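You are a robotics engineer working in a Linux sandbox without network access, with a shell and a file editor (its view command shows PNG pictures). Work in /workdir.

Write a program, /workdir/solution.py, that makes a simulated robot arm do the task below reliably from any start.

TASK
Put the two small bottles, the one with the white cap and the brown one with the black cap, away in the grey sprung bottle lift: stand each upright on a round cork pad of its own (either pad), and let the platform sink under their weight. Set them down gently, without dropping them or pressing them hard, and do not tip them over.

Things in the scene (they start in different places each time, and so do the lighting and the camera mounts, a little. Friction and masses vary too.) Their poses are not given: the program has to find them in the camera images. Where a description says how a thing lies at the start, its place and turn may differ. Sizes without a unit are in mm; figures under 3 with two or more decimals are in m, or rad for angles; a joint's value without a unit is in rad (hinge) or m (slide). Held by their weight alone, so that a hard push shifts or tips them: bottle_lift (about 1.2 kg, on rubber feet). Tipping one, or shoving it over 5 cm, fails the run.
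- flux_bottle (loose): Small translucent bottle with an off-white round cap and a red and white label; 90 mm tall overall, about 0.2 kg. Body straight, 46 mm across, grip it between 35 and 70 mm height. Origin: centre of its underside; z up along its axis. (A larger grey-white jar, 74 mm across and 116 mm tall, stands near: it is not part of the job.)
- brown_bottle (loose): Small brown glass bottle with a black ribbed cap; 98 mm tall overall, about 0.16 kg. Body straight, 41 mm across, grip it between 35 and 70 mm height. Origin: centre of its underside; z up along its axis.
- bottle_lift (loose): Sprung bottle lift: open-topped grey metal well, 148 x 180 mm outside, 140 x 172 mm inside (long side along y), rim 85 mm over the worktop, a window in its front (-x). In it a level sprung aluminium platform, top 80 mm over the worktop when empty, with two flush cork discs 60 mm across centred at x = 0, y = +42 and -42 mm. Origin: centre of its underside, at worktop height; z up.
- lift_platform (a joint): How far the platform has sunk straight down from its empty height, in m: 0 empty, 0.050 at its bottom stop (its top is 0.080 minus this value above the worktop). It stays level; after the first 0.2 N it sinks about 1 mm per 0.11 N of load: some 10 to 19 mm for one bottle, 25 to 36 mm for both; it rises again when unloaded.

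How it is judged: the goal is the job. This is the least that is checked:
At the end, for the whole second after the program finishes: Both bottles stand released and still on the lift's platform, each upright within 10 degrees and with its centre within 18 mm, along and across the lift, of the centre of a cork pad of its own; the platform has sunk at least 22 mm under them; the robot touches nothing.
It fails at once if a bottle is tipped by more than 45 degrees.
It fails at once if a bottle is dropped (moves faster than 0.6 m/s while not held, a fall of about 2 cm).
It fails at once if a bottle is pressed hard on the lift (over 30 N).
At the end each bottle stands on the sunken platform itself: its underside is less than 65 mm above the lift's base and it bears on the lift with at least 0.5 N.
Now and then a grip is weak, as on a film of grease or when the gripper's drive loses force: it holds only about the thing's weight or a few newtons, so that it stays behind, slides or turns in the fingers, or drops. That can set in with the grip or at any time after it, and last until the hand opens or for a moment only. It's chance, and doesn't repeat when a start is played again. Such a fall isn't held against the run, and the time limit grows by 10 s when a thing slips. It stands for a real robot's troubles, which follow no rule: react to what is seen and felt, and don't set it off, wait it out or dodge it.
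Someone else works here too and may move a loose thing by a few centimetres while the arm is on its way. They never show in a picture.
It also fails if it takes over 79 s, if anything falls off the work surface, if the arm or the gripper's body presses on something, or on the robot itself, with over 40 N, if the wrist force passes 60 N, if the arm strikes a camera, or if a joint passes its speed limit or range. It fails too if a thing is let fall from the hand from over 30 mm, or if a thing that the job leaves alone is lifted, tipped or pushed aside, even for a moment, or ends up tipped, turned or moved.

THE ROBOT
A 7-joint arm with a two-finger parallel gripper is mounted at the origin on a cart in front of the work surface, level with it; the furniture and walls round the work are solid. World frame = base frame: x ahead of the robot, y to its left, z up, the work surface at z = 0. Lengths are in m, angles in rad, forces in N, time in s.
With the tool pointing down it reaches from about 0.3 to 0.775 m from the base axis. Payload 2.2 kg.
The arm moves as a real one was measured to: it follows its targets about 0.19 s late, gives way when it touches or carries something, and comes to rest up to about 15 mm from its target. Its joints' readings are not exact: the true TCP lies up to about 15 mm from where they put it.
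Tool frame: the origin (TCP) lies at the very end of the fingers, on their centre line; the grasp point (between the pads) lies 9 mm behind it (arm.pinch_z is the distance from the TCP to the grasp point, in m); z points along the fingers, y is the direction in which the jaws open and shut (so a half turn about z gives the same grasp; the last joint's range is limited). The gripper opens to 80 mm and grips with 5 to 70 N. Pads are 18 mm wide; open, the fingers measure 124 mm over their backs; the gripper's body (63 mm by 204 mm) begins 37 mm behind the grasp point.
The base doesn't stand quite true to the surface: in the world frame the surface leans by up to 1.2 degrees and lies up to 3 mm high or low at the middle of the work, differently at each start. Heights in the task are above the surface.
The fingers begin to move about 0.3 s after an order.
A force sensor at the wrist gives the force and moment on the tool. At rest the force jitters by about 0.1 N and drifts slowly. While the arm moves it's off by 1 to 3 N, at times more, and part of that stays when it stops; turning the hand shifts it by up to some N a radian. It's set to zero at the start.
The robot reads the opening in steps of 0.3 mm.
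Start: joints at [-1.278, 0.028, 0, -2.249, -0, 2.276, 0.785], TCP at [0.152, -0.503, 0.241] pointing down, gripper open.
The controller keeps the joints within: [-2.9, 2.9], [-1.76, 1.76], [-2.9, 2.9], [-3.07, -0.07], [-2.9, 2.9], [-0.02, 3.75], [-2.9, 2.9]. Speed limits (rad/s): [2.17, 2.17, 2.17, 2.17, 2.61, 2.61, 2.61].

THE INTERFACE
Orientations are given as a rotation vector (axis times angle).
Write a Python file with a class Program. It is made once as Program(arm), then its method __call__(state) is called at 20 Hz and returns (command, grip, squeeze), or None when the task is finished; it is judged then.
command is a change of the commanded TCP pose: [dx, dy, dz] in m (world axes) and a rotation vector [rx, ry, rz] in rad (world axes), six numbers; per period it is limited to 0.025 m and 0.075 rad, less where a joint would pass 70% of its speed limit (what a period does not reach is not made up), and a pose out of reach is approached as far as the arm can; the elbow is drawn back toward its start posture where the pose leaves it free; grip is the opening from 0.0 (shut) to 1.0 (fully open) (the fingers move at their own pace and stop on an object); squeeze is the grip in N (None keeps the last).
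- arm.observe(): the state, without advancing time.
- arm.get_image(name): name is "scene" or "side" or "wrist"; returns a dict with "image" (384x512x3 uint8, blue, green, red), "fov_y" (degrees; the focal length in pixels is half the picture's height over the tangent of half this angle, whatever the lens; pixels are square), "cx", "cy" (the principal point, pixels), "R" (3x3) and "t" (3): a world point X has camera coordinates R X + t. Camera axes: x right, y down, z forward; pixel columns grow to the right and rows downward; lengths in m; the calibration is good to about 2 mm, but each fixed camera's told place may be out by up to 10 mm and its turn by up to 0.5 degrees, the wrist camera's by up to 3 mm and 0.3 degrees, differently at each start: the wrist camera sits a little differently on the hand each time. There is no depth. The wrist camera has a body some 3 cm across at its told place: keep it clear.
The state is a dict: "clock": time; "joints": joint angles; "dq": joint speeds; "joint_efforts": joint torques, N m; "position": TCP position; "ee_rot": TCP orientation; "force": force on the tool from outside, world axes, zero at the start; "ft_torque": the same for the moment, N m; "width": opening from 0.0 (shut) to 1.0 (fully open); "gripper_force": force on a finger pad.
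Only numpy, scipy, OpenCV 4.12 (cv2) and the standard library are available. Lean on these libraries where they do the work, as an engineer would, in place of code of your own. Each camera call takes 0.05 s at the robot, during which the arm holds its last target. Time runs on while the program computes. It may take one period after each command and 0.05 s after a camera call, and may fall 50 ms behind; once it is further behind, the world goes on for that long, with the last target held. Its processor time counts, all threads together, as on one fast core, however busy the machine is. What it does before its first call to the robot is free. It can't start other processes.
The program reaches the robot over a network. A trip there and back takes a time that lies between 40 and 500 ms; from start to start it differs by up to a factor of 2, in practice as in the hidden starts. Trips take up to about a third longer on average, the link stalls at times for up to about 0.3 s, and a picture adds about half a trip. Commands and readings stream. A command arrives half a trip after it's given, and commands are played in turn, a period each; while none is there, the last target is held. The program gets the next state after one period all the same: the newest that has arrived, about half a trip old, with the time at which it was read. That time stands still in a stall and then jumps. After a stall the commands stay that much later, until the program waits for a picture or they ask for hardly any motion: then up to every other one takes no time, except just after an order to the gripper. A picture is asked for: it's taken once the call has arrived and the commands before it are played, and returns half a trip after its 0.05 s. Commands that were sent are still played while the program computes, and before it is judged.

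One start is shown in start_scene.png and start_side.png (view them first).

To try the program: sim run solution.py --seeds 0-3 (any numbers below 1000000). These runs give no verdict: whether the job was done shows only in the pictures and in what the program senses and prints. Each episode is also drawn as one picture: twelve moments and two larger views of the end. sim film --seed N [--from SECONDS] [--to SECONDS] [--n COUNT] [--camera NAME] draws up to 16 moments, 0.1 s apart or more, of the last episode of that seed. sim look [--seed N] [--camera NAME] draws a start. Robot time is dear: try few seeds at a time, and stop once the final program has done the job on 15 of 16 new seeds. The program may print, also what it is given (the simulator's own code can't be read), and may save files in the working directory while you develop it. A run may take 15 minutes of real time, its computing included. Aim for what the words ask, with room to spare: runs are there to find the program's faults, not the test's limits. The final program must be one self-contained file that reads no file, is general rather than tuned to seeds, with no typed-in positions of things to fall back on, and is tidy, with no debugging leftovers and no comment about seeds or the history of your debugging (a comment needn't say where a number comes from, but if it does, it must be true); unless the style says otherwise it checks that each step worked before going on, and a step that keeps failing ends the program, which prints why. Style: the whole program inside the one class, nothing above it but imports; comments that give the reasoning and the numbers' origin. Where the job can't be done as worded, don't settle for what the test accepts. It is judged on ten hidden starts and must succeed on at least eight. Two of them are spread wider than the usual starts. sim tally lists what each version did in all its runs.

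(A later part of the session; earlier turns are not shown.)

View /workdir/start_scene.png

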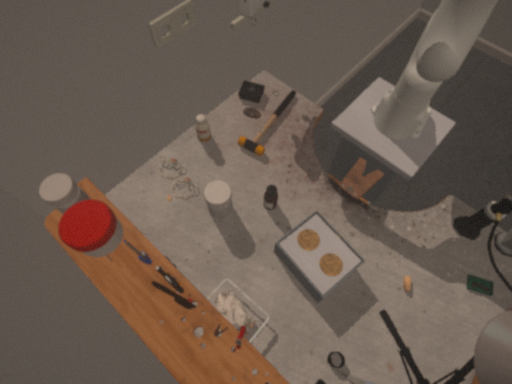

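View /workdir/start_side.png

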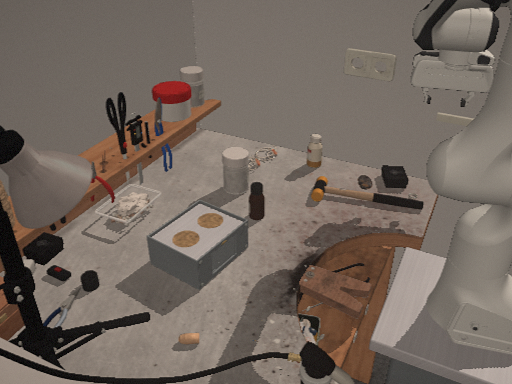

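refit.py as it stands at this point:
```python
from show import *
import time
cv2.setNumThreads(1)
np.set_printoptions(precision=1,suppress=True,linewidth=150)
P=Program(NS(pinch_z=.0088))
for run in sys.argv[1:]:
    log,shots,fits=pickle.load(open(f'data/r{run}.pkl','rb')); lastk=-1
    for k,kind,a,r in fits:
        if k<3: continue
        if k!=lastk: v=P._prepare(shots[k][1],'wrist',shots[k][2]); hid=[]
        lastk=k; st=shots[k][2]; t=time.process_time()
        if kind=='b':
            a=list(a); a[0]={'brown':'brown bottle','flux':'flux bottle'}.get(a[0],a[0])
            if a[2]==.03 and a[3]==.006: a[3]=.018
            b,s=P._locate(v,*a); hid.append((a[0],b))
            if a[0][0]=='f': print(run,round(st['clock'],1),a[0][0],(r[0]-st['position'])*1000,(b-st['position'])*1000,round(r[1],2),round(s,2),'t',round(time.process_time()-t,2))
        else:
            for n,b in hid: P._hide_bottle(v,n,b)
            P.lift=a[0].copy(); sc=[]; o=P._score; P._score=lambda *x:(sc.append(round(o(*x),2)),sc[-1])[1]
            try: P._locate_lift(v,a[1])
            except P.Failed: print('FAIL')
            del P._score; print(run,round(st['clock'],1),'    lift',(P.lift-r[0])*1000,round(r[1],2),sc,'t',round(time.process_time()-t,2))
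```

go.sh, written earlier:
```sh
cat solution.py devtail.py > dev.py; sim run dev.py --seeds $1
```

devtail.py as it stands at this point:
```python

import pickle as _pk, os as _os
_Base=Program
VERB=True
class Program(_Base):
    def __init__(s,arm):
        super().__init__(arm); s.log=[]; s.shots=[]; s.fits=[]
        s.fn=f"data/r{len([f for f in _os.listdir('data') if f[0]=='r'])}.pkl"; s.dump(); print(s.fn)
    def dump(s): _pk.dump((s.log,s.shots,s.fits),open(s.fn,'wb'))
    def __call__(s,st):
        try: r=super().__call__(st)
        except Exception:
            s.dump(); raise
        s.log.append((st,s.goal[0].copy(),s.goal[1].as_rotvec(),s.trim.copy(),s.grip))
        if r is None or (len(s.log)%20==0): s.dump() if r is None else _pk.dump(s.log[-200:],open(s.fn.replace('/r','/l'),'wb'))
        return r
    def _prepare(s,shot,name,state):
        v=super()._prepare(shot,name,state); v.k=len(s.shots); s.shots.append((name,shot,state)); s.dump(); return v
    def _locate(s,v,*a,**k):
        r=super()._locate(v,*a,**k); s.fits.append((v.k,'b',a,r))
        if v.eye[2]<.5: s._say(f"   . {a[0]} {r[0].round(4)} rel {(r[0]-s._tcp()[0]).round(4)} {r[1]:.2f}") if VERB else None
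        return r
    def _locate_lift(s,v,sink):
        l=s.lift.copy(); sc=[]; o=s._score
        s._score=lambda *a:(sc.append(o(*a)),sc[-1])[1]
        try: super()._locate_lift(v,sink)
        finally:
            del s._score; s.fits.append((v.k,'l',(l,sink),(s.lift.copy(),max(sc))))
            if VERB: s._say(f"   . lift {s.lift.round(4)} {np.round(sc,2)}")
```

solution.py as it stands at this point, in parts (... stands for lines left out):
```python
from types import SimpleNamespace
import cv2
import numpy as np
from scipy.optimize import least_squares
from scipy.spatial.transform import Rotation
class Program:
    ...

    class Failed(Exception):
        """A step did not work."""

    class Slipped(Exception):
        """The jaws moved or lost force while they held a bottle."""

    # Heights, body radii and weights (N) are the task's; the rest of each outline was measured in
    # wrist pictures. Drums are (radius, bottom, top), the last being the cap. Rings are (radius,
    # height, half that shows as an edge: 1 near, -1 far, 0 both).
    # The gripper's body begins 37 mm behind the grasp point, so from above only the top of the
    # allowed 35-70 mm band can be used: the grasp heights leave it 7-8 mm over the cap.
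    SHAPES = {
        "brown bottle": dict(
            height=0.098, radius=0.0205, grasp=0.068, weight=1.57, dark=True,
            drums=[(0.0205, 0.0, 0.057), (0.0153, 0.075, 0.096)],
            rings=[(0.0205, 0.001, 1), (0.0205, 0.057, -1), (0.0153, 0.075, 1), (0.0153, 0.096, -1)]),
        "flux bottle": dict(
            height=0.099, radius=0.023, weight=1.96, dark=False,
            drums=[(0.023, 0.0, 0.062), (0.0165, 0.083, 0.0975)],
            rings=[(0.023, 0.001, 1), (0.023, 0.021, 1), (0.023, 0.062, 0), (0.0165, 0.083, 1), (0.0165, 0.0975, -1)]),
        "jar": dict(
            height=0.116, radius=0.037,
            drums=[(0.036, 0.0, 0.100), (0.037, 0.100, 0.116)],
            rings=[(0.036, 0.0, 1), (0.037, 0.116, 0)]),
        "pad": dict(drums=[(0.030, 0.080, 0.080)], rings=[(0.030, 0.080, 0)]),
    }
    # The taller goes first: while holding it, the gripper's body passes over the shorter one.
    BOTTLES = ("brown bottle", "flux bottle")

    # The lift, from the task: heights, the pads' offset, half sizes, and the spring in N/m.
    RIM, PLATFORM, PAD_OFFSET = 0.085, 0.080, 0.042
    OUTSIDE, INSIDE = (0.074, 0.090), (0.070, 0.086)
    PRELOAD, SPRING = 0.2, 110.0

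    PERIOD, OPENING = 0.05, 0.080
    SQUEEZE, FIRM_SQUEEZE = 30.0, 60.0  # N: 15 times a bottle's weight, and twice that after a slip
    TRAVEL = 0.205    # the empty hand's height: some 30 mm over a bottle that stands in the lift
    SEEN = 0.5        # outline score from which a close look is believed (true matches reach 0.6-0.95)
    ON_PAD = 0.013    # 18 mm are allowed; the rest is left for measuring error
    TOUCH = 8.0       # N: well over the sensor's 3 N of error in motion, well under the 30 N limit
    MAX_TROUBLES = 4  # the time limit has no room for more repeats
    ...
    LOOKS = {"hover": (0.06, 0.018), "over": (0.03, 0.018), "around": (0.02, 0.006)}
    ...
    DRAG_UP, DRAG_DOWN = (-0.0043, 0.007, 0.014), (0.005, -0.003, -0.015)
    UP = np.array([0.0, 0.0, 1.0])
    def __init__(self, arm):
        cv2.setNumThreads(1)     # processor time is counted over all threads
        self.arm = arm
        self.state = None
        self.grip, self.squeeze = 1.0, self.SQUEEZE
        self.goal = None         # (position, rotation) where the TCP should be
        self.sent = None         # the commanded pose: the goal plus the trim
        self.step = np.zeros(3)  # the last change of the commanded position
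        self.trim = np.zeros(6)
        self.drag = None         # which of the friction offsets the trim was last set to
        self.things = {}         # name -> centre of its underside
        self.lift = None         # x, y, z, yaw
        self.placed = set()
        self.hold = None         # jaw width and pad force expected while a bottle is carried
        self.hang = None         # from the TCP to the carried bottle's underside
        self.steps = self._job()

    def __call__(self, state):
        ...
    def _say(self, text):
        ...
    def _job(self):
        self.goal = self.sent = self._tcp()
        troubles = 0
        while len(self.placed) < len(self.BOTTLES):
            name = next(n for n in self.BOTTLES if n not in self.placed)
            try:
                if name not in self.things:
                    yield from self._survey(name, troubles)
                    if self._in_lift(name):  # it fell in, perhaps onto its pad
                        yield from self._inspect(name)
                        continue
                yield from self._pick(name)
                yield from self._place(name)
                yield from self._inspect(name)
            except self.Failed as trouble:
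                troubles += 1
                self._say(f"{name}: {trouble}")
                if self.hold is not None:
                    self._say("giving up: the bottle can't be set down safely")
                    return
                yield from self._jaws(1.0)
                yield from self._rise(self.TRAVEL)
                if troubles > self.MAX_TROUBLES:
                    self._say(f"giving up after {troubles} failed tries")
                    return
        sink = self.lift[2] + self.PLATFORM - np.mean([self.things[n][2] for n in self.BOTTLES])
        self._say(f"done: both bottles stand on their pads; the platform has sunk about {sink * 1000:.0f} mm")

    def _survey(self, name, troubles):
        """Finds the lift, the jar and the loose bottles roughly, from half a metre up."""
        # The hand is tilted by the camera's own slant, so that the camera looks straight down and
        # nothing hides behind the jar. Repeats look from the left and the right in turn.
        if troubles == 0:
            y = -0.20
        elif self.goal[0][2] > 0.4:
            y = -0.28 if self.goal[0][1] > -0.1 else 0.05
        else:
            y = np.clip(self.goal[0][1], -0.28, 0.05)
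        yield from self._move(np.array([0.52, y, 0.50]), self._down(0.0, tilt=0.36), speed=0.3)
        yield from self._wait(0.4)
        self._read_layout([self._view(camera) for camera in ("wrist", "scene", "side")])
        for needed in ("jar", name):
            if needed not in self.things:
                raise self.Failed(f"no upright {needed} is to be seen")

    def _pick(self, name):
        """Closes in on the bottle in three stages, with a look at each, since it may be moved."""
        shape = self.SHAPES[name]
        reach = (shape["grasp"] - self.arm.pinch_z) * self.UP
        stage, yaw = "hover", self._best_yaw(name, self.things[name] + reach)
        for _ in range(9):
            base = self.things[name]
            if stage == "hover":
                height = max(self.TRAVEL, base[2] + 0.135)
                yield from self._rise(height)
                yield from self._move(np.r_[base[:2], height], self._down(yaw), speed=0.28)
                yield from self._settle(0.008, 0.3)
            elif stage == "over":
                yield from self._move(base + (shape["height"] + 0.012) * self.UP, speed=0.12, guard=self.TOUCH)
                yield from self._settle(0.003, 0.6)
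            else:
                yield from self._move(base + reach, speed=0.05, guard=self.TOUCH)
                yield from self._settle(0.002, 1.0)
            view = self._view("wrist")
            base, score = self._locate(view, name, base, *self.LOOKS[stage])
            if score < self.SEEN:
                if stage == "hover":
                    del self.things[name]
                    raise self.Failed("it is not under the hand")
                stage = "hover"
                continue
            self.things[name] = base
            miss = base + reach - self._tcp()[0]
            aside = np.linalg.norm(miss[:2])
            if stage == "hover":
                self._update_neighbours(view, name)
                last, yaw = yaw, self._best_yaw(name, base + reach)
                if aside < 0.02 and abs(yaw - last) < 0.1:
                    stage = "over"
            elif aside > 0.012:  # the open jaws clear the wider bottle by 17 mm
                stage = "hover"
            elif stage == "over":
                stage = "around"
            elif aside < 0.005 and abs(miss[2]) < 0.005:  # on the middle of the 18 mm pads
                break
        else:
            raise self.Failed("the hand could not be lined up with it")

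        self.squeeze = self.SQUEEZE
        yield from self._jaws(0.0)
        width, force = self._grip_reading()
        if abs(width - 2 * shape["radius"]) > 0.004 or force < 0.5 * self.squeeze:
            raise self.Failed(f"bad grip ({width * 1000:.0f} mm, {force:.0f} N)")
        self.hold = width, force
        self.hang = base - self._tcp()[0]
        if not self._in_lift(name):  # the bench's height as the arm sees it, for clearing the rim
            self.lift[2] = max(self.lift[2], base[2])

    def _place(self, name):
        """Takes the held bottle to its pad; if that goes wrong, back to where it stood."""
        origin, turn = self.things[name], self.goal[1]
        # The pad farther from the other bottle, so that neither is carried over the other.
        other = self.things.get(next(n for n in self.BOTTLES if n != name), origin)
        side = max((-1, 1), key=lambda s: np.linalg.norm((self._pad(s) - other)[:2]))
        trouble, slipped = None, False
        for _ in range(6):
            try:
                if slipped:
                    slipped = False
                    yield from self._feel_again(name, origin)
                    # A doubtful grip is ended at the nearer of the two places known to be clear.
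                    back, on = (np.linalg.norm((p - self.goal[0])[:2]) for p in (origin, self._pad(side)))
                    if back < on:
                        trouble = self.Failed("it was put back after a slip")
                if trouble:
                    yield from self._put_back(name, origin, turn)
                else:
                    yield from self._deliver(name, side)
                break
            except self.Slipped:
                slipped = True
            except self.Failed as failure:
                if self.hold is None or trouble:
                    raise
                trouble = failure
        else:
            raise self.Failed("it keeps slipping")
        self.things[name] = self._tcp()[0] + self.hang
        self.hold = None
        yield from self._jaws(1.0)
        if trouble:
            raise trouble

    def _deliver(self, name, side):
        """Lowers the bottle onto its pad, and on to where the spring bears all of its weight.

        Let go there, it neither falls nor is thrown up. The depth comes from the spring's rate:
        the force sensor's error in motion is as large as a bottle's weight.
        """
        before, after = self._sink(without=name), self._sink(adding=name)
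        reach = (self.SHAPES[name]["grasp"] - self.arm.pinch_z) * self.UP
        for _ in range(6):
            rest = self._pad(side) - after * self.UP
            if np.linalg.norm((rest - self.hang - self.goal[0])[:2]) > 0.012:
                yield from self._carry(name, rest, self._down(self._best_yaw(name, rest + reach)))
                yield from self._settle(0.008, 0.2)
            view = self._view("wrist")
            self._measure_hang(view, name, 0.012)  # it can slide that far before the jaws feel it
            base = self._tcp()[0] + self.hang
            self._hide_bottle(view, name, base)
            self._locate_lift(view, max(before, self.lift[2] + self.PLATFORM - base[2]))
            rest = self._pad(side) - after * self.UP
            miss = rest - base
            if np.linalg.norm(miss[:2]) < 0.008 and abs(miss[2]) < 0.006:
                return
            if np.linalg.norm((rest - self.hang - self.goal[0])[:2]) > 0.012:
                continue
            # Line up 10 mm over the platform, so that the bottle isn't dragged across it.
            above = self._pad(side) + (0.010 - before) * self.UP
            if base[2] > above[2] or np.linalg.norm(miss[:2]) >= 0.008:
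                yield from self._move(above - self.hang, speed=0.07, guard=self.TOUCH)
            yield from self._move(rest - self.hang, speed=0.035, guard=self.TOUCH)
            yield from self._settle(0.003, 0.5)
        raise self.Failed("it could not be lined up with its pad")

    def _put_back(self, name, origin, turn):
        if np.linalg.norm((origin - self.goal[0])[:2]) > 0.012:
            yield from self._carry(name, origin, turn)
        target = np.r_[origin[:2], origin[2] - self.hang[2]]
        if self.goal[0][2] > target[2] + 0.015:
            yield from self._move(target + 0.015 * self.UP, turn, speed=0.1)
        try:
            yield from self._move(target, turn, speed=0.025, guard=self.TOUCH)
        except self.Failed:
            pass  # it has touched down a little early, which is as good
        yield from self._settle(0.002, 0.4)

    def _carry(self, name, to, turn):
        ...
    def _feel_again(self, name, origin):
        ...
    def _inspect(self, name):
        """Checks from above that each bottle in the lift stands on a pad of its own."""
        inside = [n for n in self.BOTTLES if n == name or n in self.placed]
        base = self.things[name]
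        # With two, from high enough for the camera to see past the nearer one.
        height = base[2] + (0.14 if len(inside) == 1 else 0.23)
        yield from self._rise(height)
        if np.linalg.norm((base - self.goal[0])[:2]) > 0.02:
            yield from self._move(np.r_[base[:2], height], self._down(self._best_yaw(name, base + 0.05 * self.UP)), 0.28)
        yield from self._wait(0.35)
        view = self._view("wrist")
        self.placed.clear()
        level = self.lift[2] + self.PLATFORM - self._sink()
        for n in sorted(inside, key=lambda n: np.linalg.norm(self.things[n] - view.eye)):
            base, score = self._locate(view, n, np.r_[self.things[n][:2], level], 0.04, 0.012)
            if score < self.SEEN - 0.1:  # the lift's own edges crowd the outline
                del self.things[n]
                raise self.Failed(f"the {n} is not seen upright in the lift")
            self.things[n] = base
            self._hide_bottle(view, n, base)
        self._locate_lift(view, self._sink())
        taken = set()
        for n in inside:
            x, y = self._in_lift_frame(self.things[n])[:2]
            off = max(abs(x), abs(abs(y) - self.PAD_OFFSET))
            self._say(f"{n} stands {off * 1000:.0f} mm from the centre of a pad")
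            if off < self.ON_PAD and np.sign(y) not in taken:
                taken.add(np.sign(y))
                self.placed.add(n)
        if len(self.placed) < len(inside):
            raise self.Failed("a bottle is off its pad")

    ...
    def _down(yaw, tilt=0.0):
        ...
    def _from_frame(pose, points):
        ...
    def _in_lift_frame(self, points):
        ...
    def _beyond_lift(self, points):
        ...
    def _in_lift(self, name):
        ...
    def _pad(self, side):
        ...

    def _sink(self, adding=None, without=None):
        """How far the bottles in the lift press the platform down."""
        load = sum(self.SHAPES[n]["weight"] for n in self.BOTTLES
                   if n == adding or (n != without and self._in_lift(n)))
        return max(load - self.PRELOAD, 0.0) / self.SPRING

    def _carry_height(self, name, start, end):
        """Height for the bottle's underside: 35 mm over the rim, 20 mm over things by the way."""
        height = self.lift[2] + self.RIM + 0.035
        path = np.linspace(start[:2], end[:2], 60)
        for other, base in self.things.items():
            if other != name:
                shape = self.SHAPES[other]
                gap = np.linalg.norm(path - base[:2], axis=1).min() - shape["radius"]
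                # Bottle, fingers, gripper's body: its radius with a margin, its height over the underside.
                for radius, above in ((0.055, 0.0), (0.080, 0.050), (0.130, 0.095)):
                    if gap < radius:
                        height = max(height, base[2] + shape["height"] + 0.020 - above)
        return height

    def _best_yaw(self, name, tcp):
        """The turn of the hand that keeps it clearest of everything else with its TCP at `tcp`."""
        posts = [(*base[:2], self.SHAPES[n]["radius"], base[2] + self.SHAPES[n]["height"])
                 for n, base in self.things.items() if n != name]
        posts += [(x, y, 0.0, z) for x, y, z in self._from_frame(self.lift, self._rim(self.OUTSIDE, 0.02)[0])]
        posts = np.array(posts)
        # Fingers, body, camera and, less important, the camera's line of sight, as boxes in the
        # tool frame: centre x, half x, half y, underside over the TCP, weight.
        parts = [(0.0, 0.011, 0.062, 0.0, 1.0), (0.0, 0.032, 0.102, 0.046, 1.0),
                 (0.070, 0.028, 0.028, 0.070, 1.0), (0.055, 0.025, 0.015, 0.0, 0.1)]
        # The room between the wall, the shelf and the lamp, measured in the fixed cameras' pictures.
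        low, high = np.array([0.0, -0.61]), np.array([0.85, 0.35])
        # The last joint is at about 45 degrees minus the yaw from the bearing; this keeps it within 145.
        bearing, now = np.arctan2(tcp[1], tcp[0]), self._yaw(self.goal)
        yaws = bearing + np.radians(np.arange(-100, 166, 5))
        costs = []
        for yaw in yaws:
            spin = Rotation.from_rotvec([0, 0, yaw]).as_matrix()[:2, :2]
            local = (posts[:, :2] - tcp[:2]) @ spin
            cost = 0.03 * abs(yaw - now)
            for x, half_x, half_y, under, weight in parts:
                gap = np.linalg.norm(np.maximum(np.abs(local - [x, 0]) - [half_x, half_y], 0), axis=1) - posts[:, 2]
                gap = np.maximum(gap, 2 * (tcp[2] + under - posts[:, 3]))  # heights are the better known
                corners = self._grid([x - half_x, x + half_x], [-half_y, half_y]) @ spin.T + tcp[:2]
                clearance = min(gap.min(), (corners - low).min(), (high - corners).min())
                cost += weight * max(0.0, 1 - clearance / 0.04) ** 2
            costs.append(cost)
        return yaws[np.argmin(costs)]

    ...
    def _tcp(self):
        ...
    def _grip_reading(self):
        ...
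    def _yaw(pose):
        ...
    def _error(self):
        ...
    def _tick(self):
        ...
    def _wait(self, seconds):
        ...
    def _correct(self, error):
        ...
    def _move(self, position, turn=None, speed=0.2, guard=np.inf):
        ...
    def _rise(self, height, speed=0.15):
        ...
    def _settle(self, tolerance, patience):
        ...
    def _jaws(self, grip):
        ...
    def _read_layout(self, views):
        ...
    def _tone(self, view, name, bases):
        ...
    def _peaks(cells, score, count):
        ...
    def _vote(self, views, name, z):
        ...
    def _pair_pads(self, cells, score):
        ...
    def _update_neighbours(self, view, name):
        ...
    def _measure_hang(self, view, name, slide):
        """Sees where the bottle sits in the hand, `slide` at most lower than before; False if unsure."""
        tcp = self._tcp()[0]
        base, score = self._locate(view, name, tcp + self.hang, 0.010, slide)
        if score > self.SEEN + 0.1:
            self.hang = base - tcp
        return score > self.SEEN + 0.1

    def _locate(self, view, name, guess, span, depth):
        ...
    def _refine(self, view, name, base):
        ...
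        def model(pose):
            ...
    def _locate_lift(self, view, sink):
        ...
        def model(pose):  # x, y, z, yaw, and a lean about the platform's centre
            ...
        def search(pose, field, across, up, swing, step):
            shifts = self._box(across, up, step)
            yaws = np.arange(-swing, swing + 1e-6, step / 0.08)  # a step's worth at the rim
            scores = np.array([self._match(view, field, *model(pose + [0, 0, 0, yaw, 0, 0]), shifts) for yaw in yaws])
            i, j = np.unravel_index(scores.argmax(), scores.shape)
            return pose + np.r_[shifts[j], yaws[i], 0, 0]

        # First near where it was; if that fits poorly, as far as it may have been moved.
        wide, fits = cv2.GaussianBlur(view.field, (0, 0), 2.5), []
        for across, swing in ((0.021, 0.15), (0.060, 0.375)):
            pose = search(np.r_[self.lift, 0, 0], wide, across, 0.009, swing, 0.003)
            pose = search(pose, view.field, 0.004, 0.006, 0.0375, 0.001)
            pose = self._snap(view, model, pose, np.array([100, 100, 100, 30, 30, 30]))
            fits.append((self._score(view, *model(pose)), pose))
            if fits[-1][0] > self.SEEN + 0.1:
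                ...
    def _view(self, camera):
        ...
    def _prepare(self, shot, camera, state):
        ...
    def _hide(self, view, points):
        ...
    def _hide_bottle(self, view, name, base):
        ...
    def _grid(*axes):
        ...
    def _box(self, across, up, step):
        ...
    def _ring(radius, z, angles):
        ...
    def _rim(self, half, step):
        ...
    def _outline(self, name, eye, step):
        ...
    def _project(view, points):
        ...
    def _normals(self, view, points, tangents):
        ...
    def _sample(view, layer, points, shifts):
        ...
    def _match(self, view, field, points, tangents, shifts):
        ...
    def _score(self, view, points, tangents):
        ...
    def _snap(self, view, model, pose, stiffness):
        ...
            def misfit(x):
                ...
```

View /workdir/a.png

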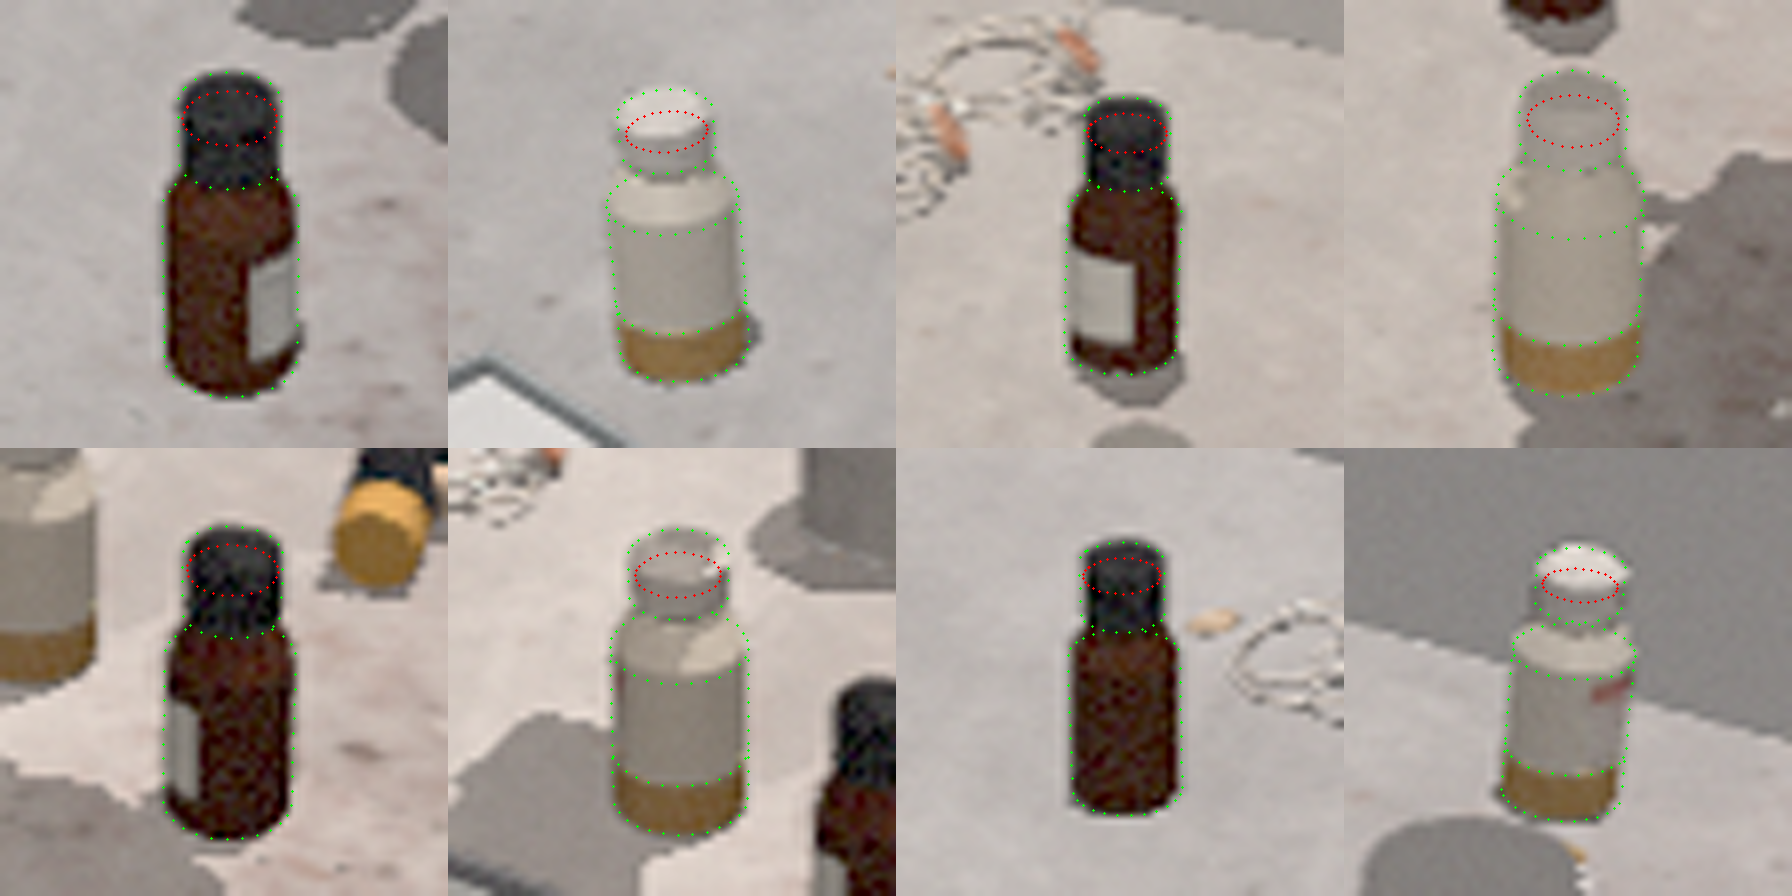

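```bash
cd /workdir; python3 - <<'E'
s=open('solution.py').read()
def rep(a,b,n=1):
    global s
    assert s.count(a)>=1,a
    s=s.replace(a,b)
rep("0.0, 0.062), (0.0165","0.0, 0.064), (0.0165"); rep("(0.023, 0.062, 0)","(0.023, 0.064, 0)")
rep("grasp=0.068, ","")
a=s.index("    # Heights, body radii"); b=s.index("    SHAPES = {")
s=s[:a]+'''    # Heights, body radii and weights (N) are the task's, except that the flux bottle, given as 90 mm
    # tall, measures 99 mm in the pictures. The rest of each outline was measured in pictures too.
    # Drums are (radius, bottom, top), the last being the cap. Rings are (radius, height, half that
    # shows as an edge: 1 near, -1 far, 0 both).
'''+s[b:]
rep('''    # The taller goes first: while holding it, the gripper's body passes over the shorter one.
    BOTTLES = ("brown bottle", "flux bottle")
''','''    BOTTLES = ("brown bottle", "flux bottle")
    # The gripper's body begins 37 mm behind the grasp point, so from above only the top of the
    # allowed 35-70 mm band can be used: this height leaves 6-7 mm between the body and the cap.
    GRASP = 0.068
''')
rep('''        self.state = None
''','''        self.reach = (self.GRASP - arm.pinch_z) * self.UP  # from a bottle's underside to the TCP holding it
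        self.state = None
''')
rep('''        reach = (shape["grasp"] - self.arm.pinch_z) * self.UP
''','')
rep('''        reach = (self.SHAPES[name]["grasp"] - self.arm.pinch_z) * self.UP
''','')
rep("self._best_yaw(name, self.things[name] + reach)","self._best_yaw(name, self.things[name])[0]")
rep("self._best_yaw(name, base + reach)","self._best_yaw(name, base)[0]")
rep("self._best_yaw(name, rest + reach)","self._best_yaw(name, rest)[0]")
rep("self._down(self._best_yaw(name, base + 0.05 * self.UP)), 0.28)","self._down(self._best_yaw(name, base)[0]), speed=0.28)")
rep("base + reach","base + self.reach")
rep('''    def _best_yaw(self, name, tcp):
        """The turn of the hand that keeps it clearest of everything else with its TCP at `tcp`."""
        posts = [(*base[:2], self.SHAPES[n]["radius"], base[2] + self.SHAPES[n]["height"])
                 for n, base in self.things.items() if n != name]''','''    def _best_yaw(self, name, base):
        """The yaw that keeps a hand round a bottle at `base` clearest of all else, and how cramped it is."""
        tcp = base + self.reach
        posts = [(*place[:2], self.SHAPES[n]["radius"], place[2] + self.SHAPES[n]["height"])
                 for n, place in self.things.items() if n != name]''')
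rep("return yaws[np.argmin(costs)]","return yaws[np.argmin(costs)], min(costs)")
a=s.index("            name = next(n for n in self.BOTTLES if n not in self.placed)"); b=s.index("                yield from self._pick(name)")
s=s[:a]+'''            loose = [n for n in self.BOTTLES if n not in self.placed]
            name = "survey"
            try:
                lost = [n for n in (*loose, "jar") if n not in self.things]
                if lost:
                    yield from self._survey(lost, troubles)
                # One that is in the lift comes first, else the one with more room round it.
                name = min(loose, key=lambda n: (not self._in_lift(n), self._best_yaw(n, self.things[n])[1]))
                if name in lost and self._in_lift(name):  # it fell in, perhaps onto its pad
                    yield from self._inspect(name)
                    continue
'''+s[b:]
rep("def _survey(self, name, troubles):","def _survey(self, lost, troubles):")
rep('''        for needed in ("jar", name):
            if needed not in self.things:
                raise self.Failed(f"no upright {needed} is to be seen")''','''        for name in lost:
            if name not in self.things:
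                raise self.Failed(f"no upright {name} is to be seen")''')
rep("((0.055, 0.0), (0.080, 0.050), (0.130, 0.095))","((0.055, 0.0), (0.080, 0.055), (0.130, 0.100))")
open('solution.py','w').write(s)
E
python3 refit.py 8 9 10 11 4 5 6
```

```text
8 6.0 f [ -68.8  180.5 -204.2] [ -70.4  185.3 -207.3] 0.91 0.35 t 0.12
8 15.8     lift [0.2 0.  0.6 5.7] 0.93 [0.28, 0.94] t 0.88
8 17.4     lift [-0.4  0.3 -0.7 10.8] 0.91 [0.91] t 0.11
8 20.0     lift [-0.   0.6 -0.   6.3] 0.82 [0.85] t 0.11
8 22.8     lift [-0.4  0.6 -1.3  6.6] 0.84 [0.88] t 0.08
8 25.5 f [  -9.8   -8.2 -207.1] [ -10.4   -5.  -212.3] 0.85 0.83 t 0.15
8 27.6 f [ -3.9   4.8 -95.2] [ -4.4   8.  -99.8] 0.84 0.82 t 0.13
8 30.1 f [  0.5   1.6 -53.8] [ -0.    4.9 -57. ] 0.8 0.8 t 0.15
8 34.0 f [ -1.9   2.3 -54.9] [ -1.6   4.5 -56. ] 0.86 0.8 t 0.11
8 34.0     lift [ 0.  -0.1 -0.4  1. ] 0.8 [0.81] t 0.07
8 36.7 f [ -1.7   2.1 -73.2] [ -1.5   4.6 -56.8] 0.46 0.79 t 0.11
8 36.7     lift [ 1.   0.3 -0.5 12.1] 0.41 [0.41, 0.41] t 1.07
8 38.6 f [ -0.4   1.5 -73.9] [ -0.7   3.2 -79.8] 0.46 0.49 t 0.14
FAIL
8 38.6     lift [-0.2  0.4 -0.1  0.7] 0.35 [0.33, 0.33] t 0.95
8 40.3 f [ -1.1   1.5 -72.7] [ -0.8   4.1 -60.5] 0.4 0.67 t 0.14
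FAIL
8 40.3     lift [ 2.  -2.2 -3.6  2.8] 0.38 [0.39, 0.39] t 0.94
8 43.2 f [   2.7   -3.9 -229.7] [   2.4   -1.  -233.8] 0.88 0.87 t 0.1
8 43.2     lift [0.2 0.3 2.4 3.7] 0.78 [0.88] t 0.06
9 17.8     lift [-0.1  0.5 -0.5  3.7] 0.91 [0.93] t 0.08
9 20.0     lift [0.  0.6 0.1 3.6] 0.92 [0.93] t 0.1
9 22.7     lift [-0.3  0.7 -1.   3.5] 0.87 [0.91] t 0.08
9 25.8 f [   7.7    6.2 -203.6] [   7.6    7.8 -207.5] 0.85 0.84 t 0.15
9 27.6 f [  8.5  18.7 -97.7] [   7.7   20.2 -101.9] 0.75 0.78 t 0.1
9 29.6 f [   1.5   -7.3 -203.5] [   1.1   -5.8 -207.6] 0.84 0.84 t 0.13
9 31.8 f [ -0.7   5.1 -96.7] [  -1.8    6.6 -101.2] 0.8 0.8 t 0.13
9 34.4 f [  0.9   1.  -56.2] [  1.    2.5 -56.6] 0.71 0.76 t 0.13
9 39.2 f [ -1.9  -0.9 -55.5] [  1.1  -0.5 -60.2] 0.8 0.78 t 0.13
9 39.2     lift [ 0.1 -0.1 -0.8  0.1] 0.82 [0.82] t 0.07
9 41.8 f [  0.4  -0.7 -56.5] [  1.3  -0.  -61.3] 0.79 0.81 t 0.12
9 41.8     lift [ 0.2 -0.4 -1.2  1.5] 0.45 [0.5, 0.5] t 0.96
9 44.9 f [   6.5   -9.5 -231.7] [   6.    -7.4 -235.7] 0.87 0.87 t 0.1
9 44.9     lift [-0.1  0.4  1.5 -0.5] 0.85 [0.9] t 0.07
10 17.6     lift [ 0.   0.1 -0.2 -0.5] 0.92 [0.93] t 0.08
10 19.7     lift [ 0.   0.2 -0.3  1. ] 0.82 [0.84] t 0.1
10 22.3     lift [-0.3  0.3 -0.4  2.9] 0.92 [0.92] t 0.08
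10 25.2 f [  11.9    0.9 -205.6] [  12.1    1.9 -207.4] 0.87 0.81 t 0.15
10 27.1 f [ -1.    4.4 -97.2] [  -0.7    7.2 -102.4] 0.77 0.79 t 0.13
10 28.7 f [  0.9   2.5 -56.1] [  1.3   3.4 -57.1] 0.67 0.69 t 0.12
10 32.5 f [  1.1   2.  -55.3] [  2.9   1.8 -55.5] 0.69 0.72 t 0.12
10 32.5     lift [-0.  -0.2 -0.3 -0.3] 0.88 [0.91] t 0.07
10 35.1 f [  3.1   1.8 -56.6] [  2.9   3.  -57.5] 0.7 0.73 t 0.11
10 35.1     lift [ 0.6  0.2 -0.8 -5.6] 0.56 [0.59, 0.59] t 1.02
10 38.0 f [   7.9   -4.4 -227.4] [   7.1   -1.9 -233.6] 0.85 0.84 t 0.12
10 38.0     lift [-0.1  0.1  0.9 -2.5] 0.85 [0.87] t 0.06
11 15.2     lift [-0.7  0.2 -1.4  2.2] 0.91 [0.88] t 0.09
11 16.6     lift [-0.1  0.  -0.8 -1.5] 0.9 [0.89] t 0.09
11 19.2     lift [-0.1 -0.  -0.3  0.6] 0.66 [0.69] t 0.12
11 21.8     lift [ 0.1  0.2 -1.2 -2. ] 0.83 [0.9] t 0.09
11 25.2 f [   0.7   17.7 -219.7] [  -0.5   20.1 -224.9] 0.82 0.81 t 0.14
11 27.5 f [  2.7   7.1 -84.5] [  1.1   8.8 -88.8] 0.82 0.78 t 0.16
11 29.8 f [  2.7  -0.3 -53.4] [  0.7   1.2 -57.4] 0.82 0.75 t 0.16
11 35.1 f [ -4.4  -0.8 -53.4] [ -0.3  -1.5 -53. ] 0.85 0.75 t 0.14
11 35.1     lift [-0.3 -0.1  0.1 -1.2] 0.85 [0.84] t 0.07
11 37.7 f [ -1.9  -0.5 -55.5] [ -0.4  -0.7 -56.4] 0.77 0.81 t 0.15
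11 37.7     lift [-0.1 -0.2 -0.4 -5.6] 0.56 [0.58, 0.58] t 1.01
11 40.8 f [   0.5   -5.5 -230.9] [  -0.6   -3.1 -235.1] 0.86 0.86 t 0.13
11 40.8     lift [-0.3  0.3  1.5 -1.2] 0.85 [0.88] t 0.08
4 17.3     lift [-0.   0.1  0.9  3.7] 0.91 [0.95] t 0.1
4 25.1 f [  26.6   -6.  -130.6] [  26.6   -4.8 -134.3] 0.76 0.85 t 0.15
4 26.6 f [  -1.3   -4.5 -134.4] [  -1.7   -3.2 -138.2] 0.82 0.81 t 0.16
4 28.4 f [  0.6  -0.1 -99.3] [  -0.2    2.  -104.2] 0.82 0.82 t 0.14
4 29.8 f [  1.1   2.4 -55.4] [  0.8   3.5 -57.2] 0.77 0.75 t 0.14
4 35.2 f [ -0.1   2.7 -54.8] [ -0.1   3.6 -59.8] 0.78 0.77 t 0.12
4 35.2     lift [-0.3  0.   0.4 -2.3] 0.83 [0.87] t 0.08
4 40.3 f [  -2.4   -0.4 -128.3] [  -3.3    1.1 -132.3] 0.89 0.86 t 0.12
5 15.8     lift [ 0.1  0.1 -0.  -3.4] 0.9 [0.87] t 0.09
5 23.8 f [ -19.    18.  -133.2] [ -21.1   19.  -137.9] 0.76 0.78 t 0.15
5 25.5 f [  -1.7   -0.8 -135.3] [  -3.6   -0.  -139.5] 0.75 0.76 t 0.14
5 27.7 f [  4.   -1.2 -98.2] [   2.    -0.6 -103.1] 0.73 0.77 t 0.09
5 29.1 f [ -0.1   2.1 -54.7] [ -2.2   2.7 -58.2] 0.71 0.73 t 0.11
5 35.4 f [ -0.7  -1.1 -57.3] [  0.    0.5 -58.6] 0.74 0.73 t 0.13
5 35.4     lift [-0.6 -0.2  0.4 -0.7] 0.69 [0.75] t 0.09
5 41.0 f [  -8.6   -1.9 -132. ] [ -10.6   -0.6 -135. ] 0.65 0.69 t 0.11
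6 16.5     lift [-0.   0.1 -0.3  0.4] 0.91 [0.93] t 0.09
6 24.6 f [  -5.1   -2.1 -127.9] [  -6.7   -1.4 -133.6] 0.81 0.77 t 0.19
6 26.4 f [  0.1  -0.2 -97.2] [  -1.5    0.5 -102.5] 0.81 0.79 t 0.12
6 27.9 f [  1.2   1.2 -52.3] [  0.3   2.  -55.5] 0.86 0.81 t 0.11
6 33.4 f [ -0.9  -1.1 -54.9] [  0.4  -0.9 -57. ] 0.88 0.83 t 0.14
6 33.4     lift [-0.1 -0.1 -0.5  1.5] 0.79 [0.8] t 0.09
6 39.0 f [ -10.4   -4.4 -129.2] [ -10.4   -2.1 -133.8] 0.89 0.89 t 0.14
```

```bash
cd /workdir; python3 - <<'E'
s=open('solution.py').read()
def rep(a,b):
    global s
    assert s.count(a)>=1,a
    s=s.replace(a,b)
a=s.index("    def _deliver"); b=s.index("    def _put_back")
s=s[:a]+'''    def _line_up(self, name, side):
        """Brings the bottle over its pad and just above the rim, where both are still well seen."""
        for _ in range(5):
            pad = self._pad(side)
            if np.linalg.norm((pad - self.hang - self.goal[0])[:2]) > 0.02:
                yield from self._carry(name, pad, self._down(self._best_yaw(name, self._rest(name, side))[0]))
                yield from self._wait(0.35)
            view = self._view("wrist")
            self._measure_hang(view, name, 0.012)  # it can slide that far before the jaws feel it
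            base = self._tcp()[0] + self.hang
            self._hide_bottle(view, name, base)
            self._locate_lift(view, self._sink(without=name))
            miss = np.r_[self._pad(side)[:2], self.lift[2] + self.RIM + 0.008] - base
            if np.linalg.norm(miss[:2]) < 0.007 and miss[2] > -0.008:
                return
            target = base + miss - self.hang
            if np.linalg.norm((target - self.goal[0])[:2]) <= 0.02:
                yield from self._move(target, speed=0.07, guard=self.TOUCH)
                yield from self._settle(0.004, 0.3)
        raise self.Failed("it could not be lined up with its pad")

    def _lower(self, name, side):
        """Lowers the bottle onto its pad, and on to where the spring bears all of its weight.

        Let go there, it neither falls nor is thrown up. The depth comes from the spring's rate:
        the force sensor's error in motion is as large as a bottle's weight.
        """
        yield from self._move(self._rest(name, side) - self.hang, speed=0.03, guard=self.TOUCH)
        yield from self._settle(0.003, 0.6)
        if abs(self._error()[2]) > 0.008:
            raise self.Failed("the hand did not get down to the platform")

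'''+s[b:]
rep('''                    yield from self._deliver(name, side)
''','''                    if not lined_up:
                        yield from self._line_up(name, side)
                        lined_up = True
                    yield from self._lower(name, side)
''')
rep("trouble, slipped = None, False","trouble, slipped, lined_up = None, False, False")
rep('''    def _carry_height(''','''    def _rest(self, name, side):
        """Where the bottle's underside will be once the platform has sunk under it."""
        return self._pad(side) - self._sink(adding=name) * self.UP

    def _carry_height(''')
rep('''        if score > self.SEEN + 0.1:
            self.hang = base - tcp
        return score > self.SEEN + 0.1
''','''        if score < self.SEEN + 0.05:
            return False
        seen = base - tcp
        if abs(seen[2] - self.hang[2]) < 0.006:  # no slide, only the 3 mm scatter of a look's height
            seen[2] = (seen[2] + self.hang[2]) / 2
        self.hang = seen
        return True
''')
rep("`slide` at most lower than before; False if unsure","within `slide` of the last height; False if unsure")
rep("            if fits[-1][0] > self.SEEN + 0.1:","            if fits[-1][0] > self.SEEN:")
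open('solution.py','w').write(s)
E
sed -i 's/{r\[0\].round(4)} rel {(r\[0\]-s._tcp()\[0\]).round(4)}/{(r[0]*1000).round(0)} rel {((r[0]-s._tcp()[0])*1000).round(0)}/; s/{s.lift.round(4)}/{(s.lift*1000).round(0)}/' devtail.py; sh go.sh 12-15
```

```text
seed 12: ran (44.88 s, 2.24 s of it while the program computed)
  peaks (forces smoothed over 0.04 s; joint_speed as a share of its limit): {'wrist_N': 3.13, 'joint_speed': 0.57}
  printed:
    data/r13.pkl
      6.2 s:    . brown bottle [ 524. -329.    9.] rel [   1.    7. -194.] 0.95
      8.2 s:    . brown bottle [ 525. -326.    9.] rel [  -2.    4. -106.] 0.93
     10.9 s:    . brown bottle [ 527. -324.   10.] rel [  3.   1. -59.] 0.93
     16.0 s:    . brown bottle [540. 105. 137.] rel [  2.   2. -58.] 0.93
     16.0 s:    . lift [ 546.   70.    6. -219.] [0.93]
     17.5 s:    . brown bottle [558. 110.  95.] rel [  2.   1. -58.] 0.94
     17.5 s:    . lift [ 545.   72.    5. -215.] [0.87]
     21.6 s:    . brown bottle [557. 109.  74.] rel [   4.   -0. -145.] 0.94
     21.6 s:    . lift [ 546.   70.    7. -219.] [0.88]
     21.6 s: brown bottle stands 2 mm from the centre of a pad
     25.2 s:    . flux bottle [ 544. -107.    2.] rel [   8.   12. -211.] 0.85
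     25.2 s:    . jar [ 648. -160.   10.] rel [ 111.  -41. -202.] 0.92
     27.4 s:    . flux bottle [ 544. -103.    5.] rel [  -2.    6. -105.] 0.86
     30.0 s:    . flux bottle [ 544. -101.    6.] rel [  1.   1. -59.] 0.80
     37.3 s:    . flux bottle [540.  24. 135.] rel [  1.  -0. -60.] 0.83
     37.3 s:    . lift [ 543.   67.    5. -220.] [0.78]
     39.0 s:    . flux bottle [536.  26.  90.] rel [  1.   0. -60.] 0.87
     39.0 s:    . lift [ 543.   69.    5. -216.] [0.7]
     43.4 s:    . flux bottle [535.  23.  49.] rel [   3.   -7. -242.] 0.88
     43.4 s:    . brown bottle [556. 103.  51.] rel [  24.   73. -239.] 0.92
     43.4 s:    . lift [ 546.   63.   -2. -218.] [0.83]
     43.4 s: brown bottle stands 1 mm from the centre of a pad
     43.4 s: flux bottle stands 2 mm from the centre of a pad
     43.4 s: done: both bottles stand on their pads; the platform has sunk about 28 mm
seed 13: ran (43.07 s, 2.68 s of it while the program computed)
  peaks (forces smoothed over 0.04 s; joint_speed as a share of its limit): {'wrist_N': 3.1, 'joint_speed': 0.58}; upsets: ['flux_bottle was moved 32 mm at 5.2 s']
  printed:
    data/r12.pkl
      6.0 s:    . flux bottle [ 419. -125.    3.] rel [ -15.  -18. -200.] 0.80
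      7.5 s:    . flux bottle [ 418. -125.    2.] rel [  -7.    1. -199.] 0.79
      9.0 s:    . flux bottle [ 419. -120.    4.] rel [   2.    4. -108.] 0.74
     10.7 s:    . flux bottle [ 420. -119.    5.] rel [  1.   2. -59.] 0.71
     15.3 s:    . flux bottle [494. 191. 128.] rel [  1.   0. -59.] 0.71
     15.3 s:    . lift [ 507.  151.    9. -158.] [0.93]
     16.8 s:    . flux bottle [515. 192.  96.] rel [  1.  -1. -60.] 0.71
     16.8 s:    . lift [ 506.  152.    9. -156.] [0.85]
     21.2 s:    . flux bottle [517. 190.  67.] rel [   4.   -2. -151.] 0.81
     21.2 s:    . lift [ 507.  150.    8. -160.] [0.87]
     21.2 s: flux bottle stands 3 mm from the centre of a pad
     24.4 s:    . brown bottle [ 584. -242.    6.] rel [   5.   10. -205.] 0.91
     24.4 s:    . jar [ 502. -387.   10.] rel [ -76. -135. -201.] 0.87
     25.4 s:    . brown bottle [ 584. -242.    6.] rel [  -2.   -1. -201.] 0.88
     25.4 s:    . jar [ 502. -387.   10.] rel [ -84. -146. -196.] 0.76
     27.7 s:    . brown bottle [ 585. -238.    6.] rel [  -2.    5. -106.] 0.90
     30.4 s:    . brown bottle [ 585. -236.    7.] rel [  3.   1. -59.] 0.85
     35.5 s:    . brown bottle [499. 105. 134.] rel [ -1.  -3. -57.] 0.79
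     35.5 s:    . lift [ 503.  150.    6. -158.] [0.84]
     37.0 s:    . brown bottle [500. 109.  93.] rel [ -1.  -3. -59.] 0.92
     37.0 s:    . lift [ 503.  152.    6. -155.] [0.71]
     41.5 s:    . brown bottle [497. 105.  56.] rel [  -0.   -6. -235.] 0.88
     41.5 s:    . flux bottle [516. 189.  51.] rel [  19.   78. -241.] 0.75
     41.5 s:    . lift [ 505.  146.    7. -163.] [0.84]
     41.5 s: brown bottle stands 1 mm from the centre of a pad
     41.5 s: flux bottle stands 5 mm from the centre of a pad
     41.5 s: done: both bottles stand on their pads; the platform has sunk about 34 mm
seed 14: ran (40.59 s, 2.27 s of it while the program computed)
  peaks (forces smoothed over 0.04 s; joint_speed as a share of its limit): {'wrist_N': 3.26, 'joint_speed': 0.56}
  printed:
    data/r14.pkl
      6.2 s:    . flux bottle [ 658. -219.    3.] rel [  -6.    8. -198.] 0.81
      6.2 s:    . brown bottle [ 578. -256.    8.] rel [ -86.  -29. -194.] 0.93
      6.2 s:    . jar [ 484. -194.    1.] rel [-180.   32. -200.] 0.44
      8.5 s:    . flux bottle [ 659. -216.    6.] rel [  -2.    5. -106.] 0.77
     11.2 s:    . flux bottle [ 660. -214.    7.] rel [  3.   1. -59.] 0.71
     15.7 s:    . flux bottle [482.  28. 129.] rel [  2.   0. -58.] 0.71
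     15.7 s:    . lift [498.  -5.   4. 261.] [0.87]
     17.2 s:    . flux bottle [490.  34.  90.] rel [  3.  -0. -58.] 0.73
     17.2 s:    . lift [498.  -3.   3. 264.] [0.9]
     20.9 s:    . flux bottle [489.  34.  63.] rel [   4.   -2. -151.] 0.79
     20.9 s:    . lift [499.  -5.   3. 261.] [0.86]
     20.9 s: flux bottle stands 2 mm from the centre of a pad
     23.6 s:    . brown bottle [ 578. -254.    7.] rel [   3.    0. -204.] 0.93
     23.6 s:    . jar [ 486. -191.    0.] rel [ -89.   63. -210.] 0.90
     25.7 s:    . brown bottle [ 579. -251.    7.] rel [  -2.    5. -106.] 0.96
     28.5 s:    . brown bottle [ 580. -249.    7.] rel [  3.   0. -59.] 0.92
     32.8 s:    . brown bottle [509. -46. 139.] rel [  0.  -2. -58.] 0.85
     32.8 s:    . lift [498.  -6.   1. 262.] [0.86]
     34.5 s:    . brown bottle [511. -47.  87.] rel [  0.  -2. -59.] 0.92
     34.5 s:    . lift [497.  -3.   0. 265.] [0.72]
     39.1 s:    . brown bottle [507. -52.  53.] rel [  -0.   -8. -233.] 0.92
     39.1 s:    . flux bottle [489.  33.  45.] rel [ -18.   76. -241.] 0.80
     39.1 s:    . lift [498.  -9.   2. 255.] [0.85]
     39.1 s: brown bottle stands 2 mm from the centre of a pad
     39.1 s: flux bottle stands 2 mm from the centre of a pad
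     39.1 s: done: both bottles stand on their pads; the platform has sunk about 33 mm
seed 15: ran (38.13 s, 2.32 s of it while the program computed)
  peaks (forces smoothed over 0.04 s; joint_speed as a share of its limit): {'wrist_N': 2.95, 'joint_speed': 0.38}
  printed:
    data/r12.pkl
      6.0 s:    . flux bottle [ 616. -151.    2.] rel [   8.   10. -200.] 0.85
      6.0 s:    . brown bottle [ 434. -107.    2.] rel [-174.   55. -200.] 0.91
      7.9 s:    . flux bottle [ 616. -148.    3.] rel [  -1.    4. -107.] 0.86
      9.9 s:    . flux bottle [ 617. -146.    1.] rel [  1.   3. -61.] 0.77
     14.2 s:    . flux bottle [504.  99. 123.] rel [ -1.   4. -59.] 0.83
     14.2 s:    . lift [ 501.   65.    7. -312.] [0.92]
     15.6 s:    . flux bottle [516. 103.  96.] rel [  0.   3. -59.] 0.82
     15.6 s:    . lift [ 501.   66.    8. -315.] [0.92]
     19.3 s:    . flux bottle [518. 103.  70.] rel [   3.    3. -148.] 0.88
     19.3 s:    . lift [ 502.   64.    7. -313.] [0.92]
     19.3 s: flux bottle stands 3 mm from the centre of a pad
     21.9 s:    . brown bottle [ 441. -107.    4.] rel [   7.   -1. -205.] 0.92
     24.0 s:    . brown bottle [ 441. -104.    4.] rel [  -1.    4. -107.] 0.91
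     26.6 s:    . brown bottle [ 441. -103.    5.] rel [  1.   0. -60.] 0.86
     30.6 s:    . brown bottle [486.  24. 137.] rel [  4.   0. -59.] 0.91
     30.6 s:    . lift [ 502.   60.    6. -310.] [0.91]
     32.1 s:    . brown bottle [492.  21.  91.] rel [  3.  -0. -59.] 0.92
     32.1 s:    . lift [ 502.   62.    6. -309.] [0.79]
     36.6 s:    . brown bottle [491.  16.  55.] rel [   6.   -3. -237.] 0.92
     36.6 s:    . flux bottle [521.  98.  51.] rel [  37.   79. -241.] 0.87
     36.6 s:    . lift [ 503.   56.    6. -315.] [0.89]
     36.6 s: brown bottle stands 1 mm from the centre of a pad
     36.6 s: flux bottle stands 5 mm from the centre of a pad
     36.6 s: done: both bottles stand on their pads; the platform has sunk about 33 mm
seed 12 drawn, picture: /workdir/pics/film_20_12.png
seed 13 drawn, picture: /workdir/pics/film_20_13.png
seed 14 drawn, picture: /workdir/pics/film_20_14.png
seed 15 drawn, picture: /workdir/pics/film_20_15.png
4 run
```

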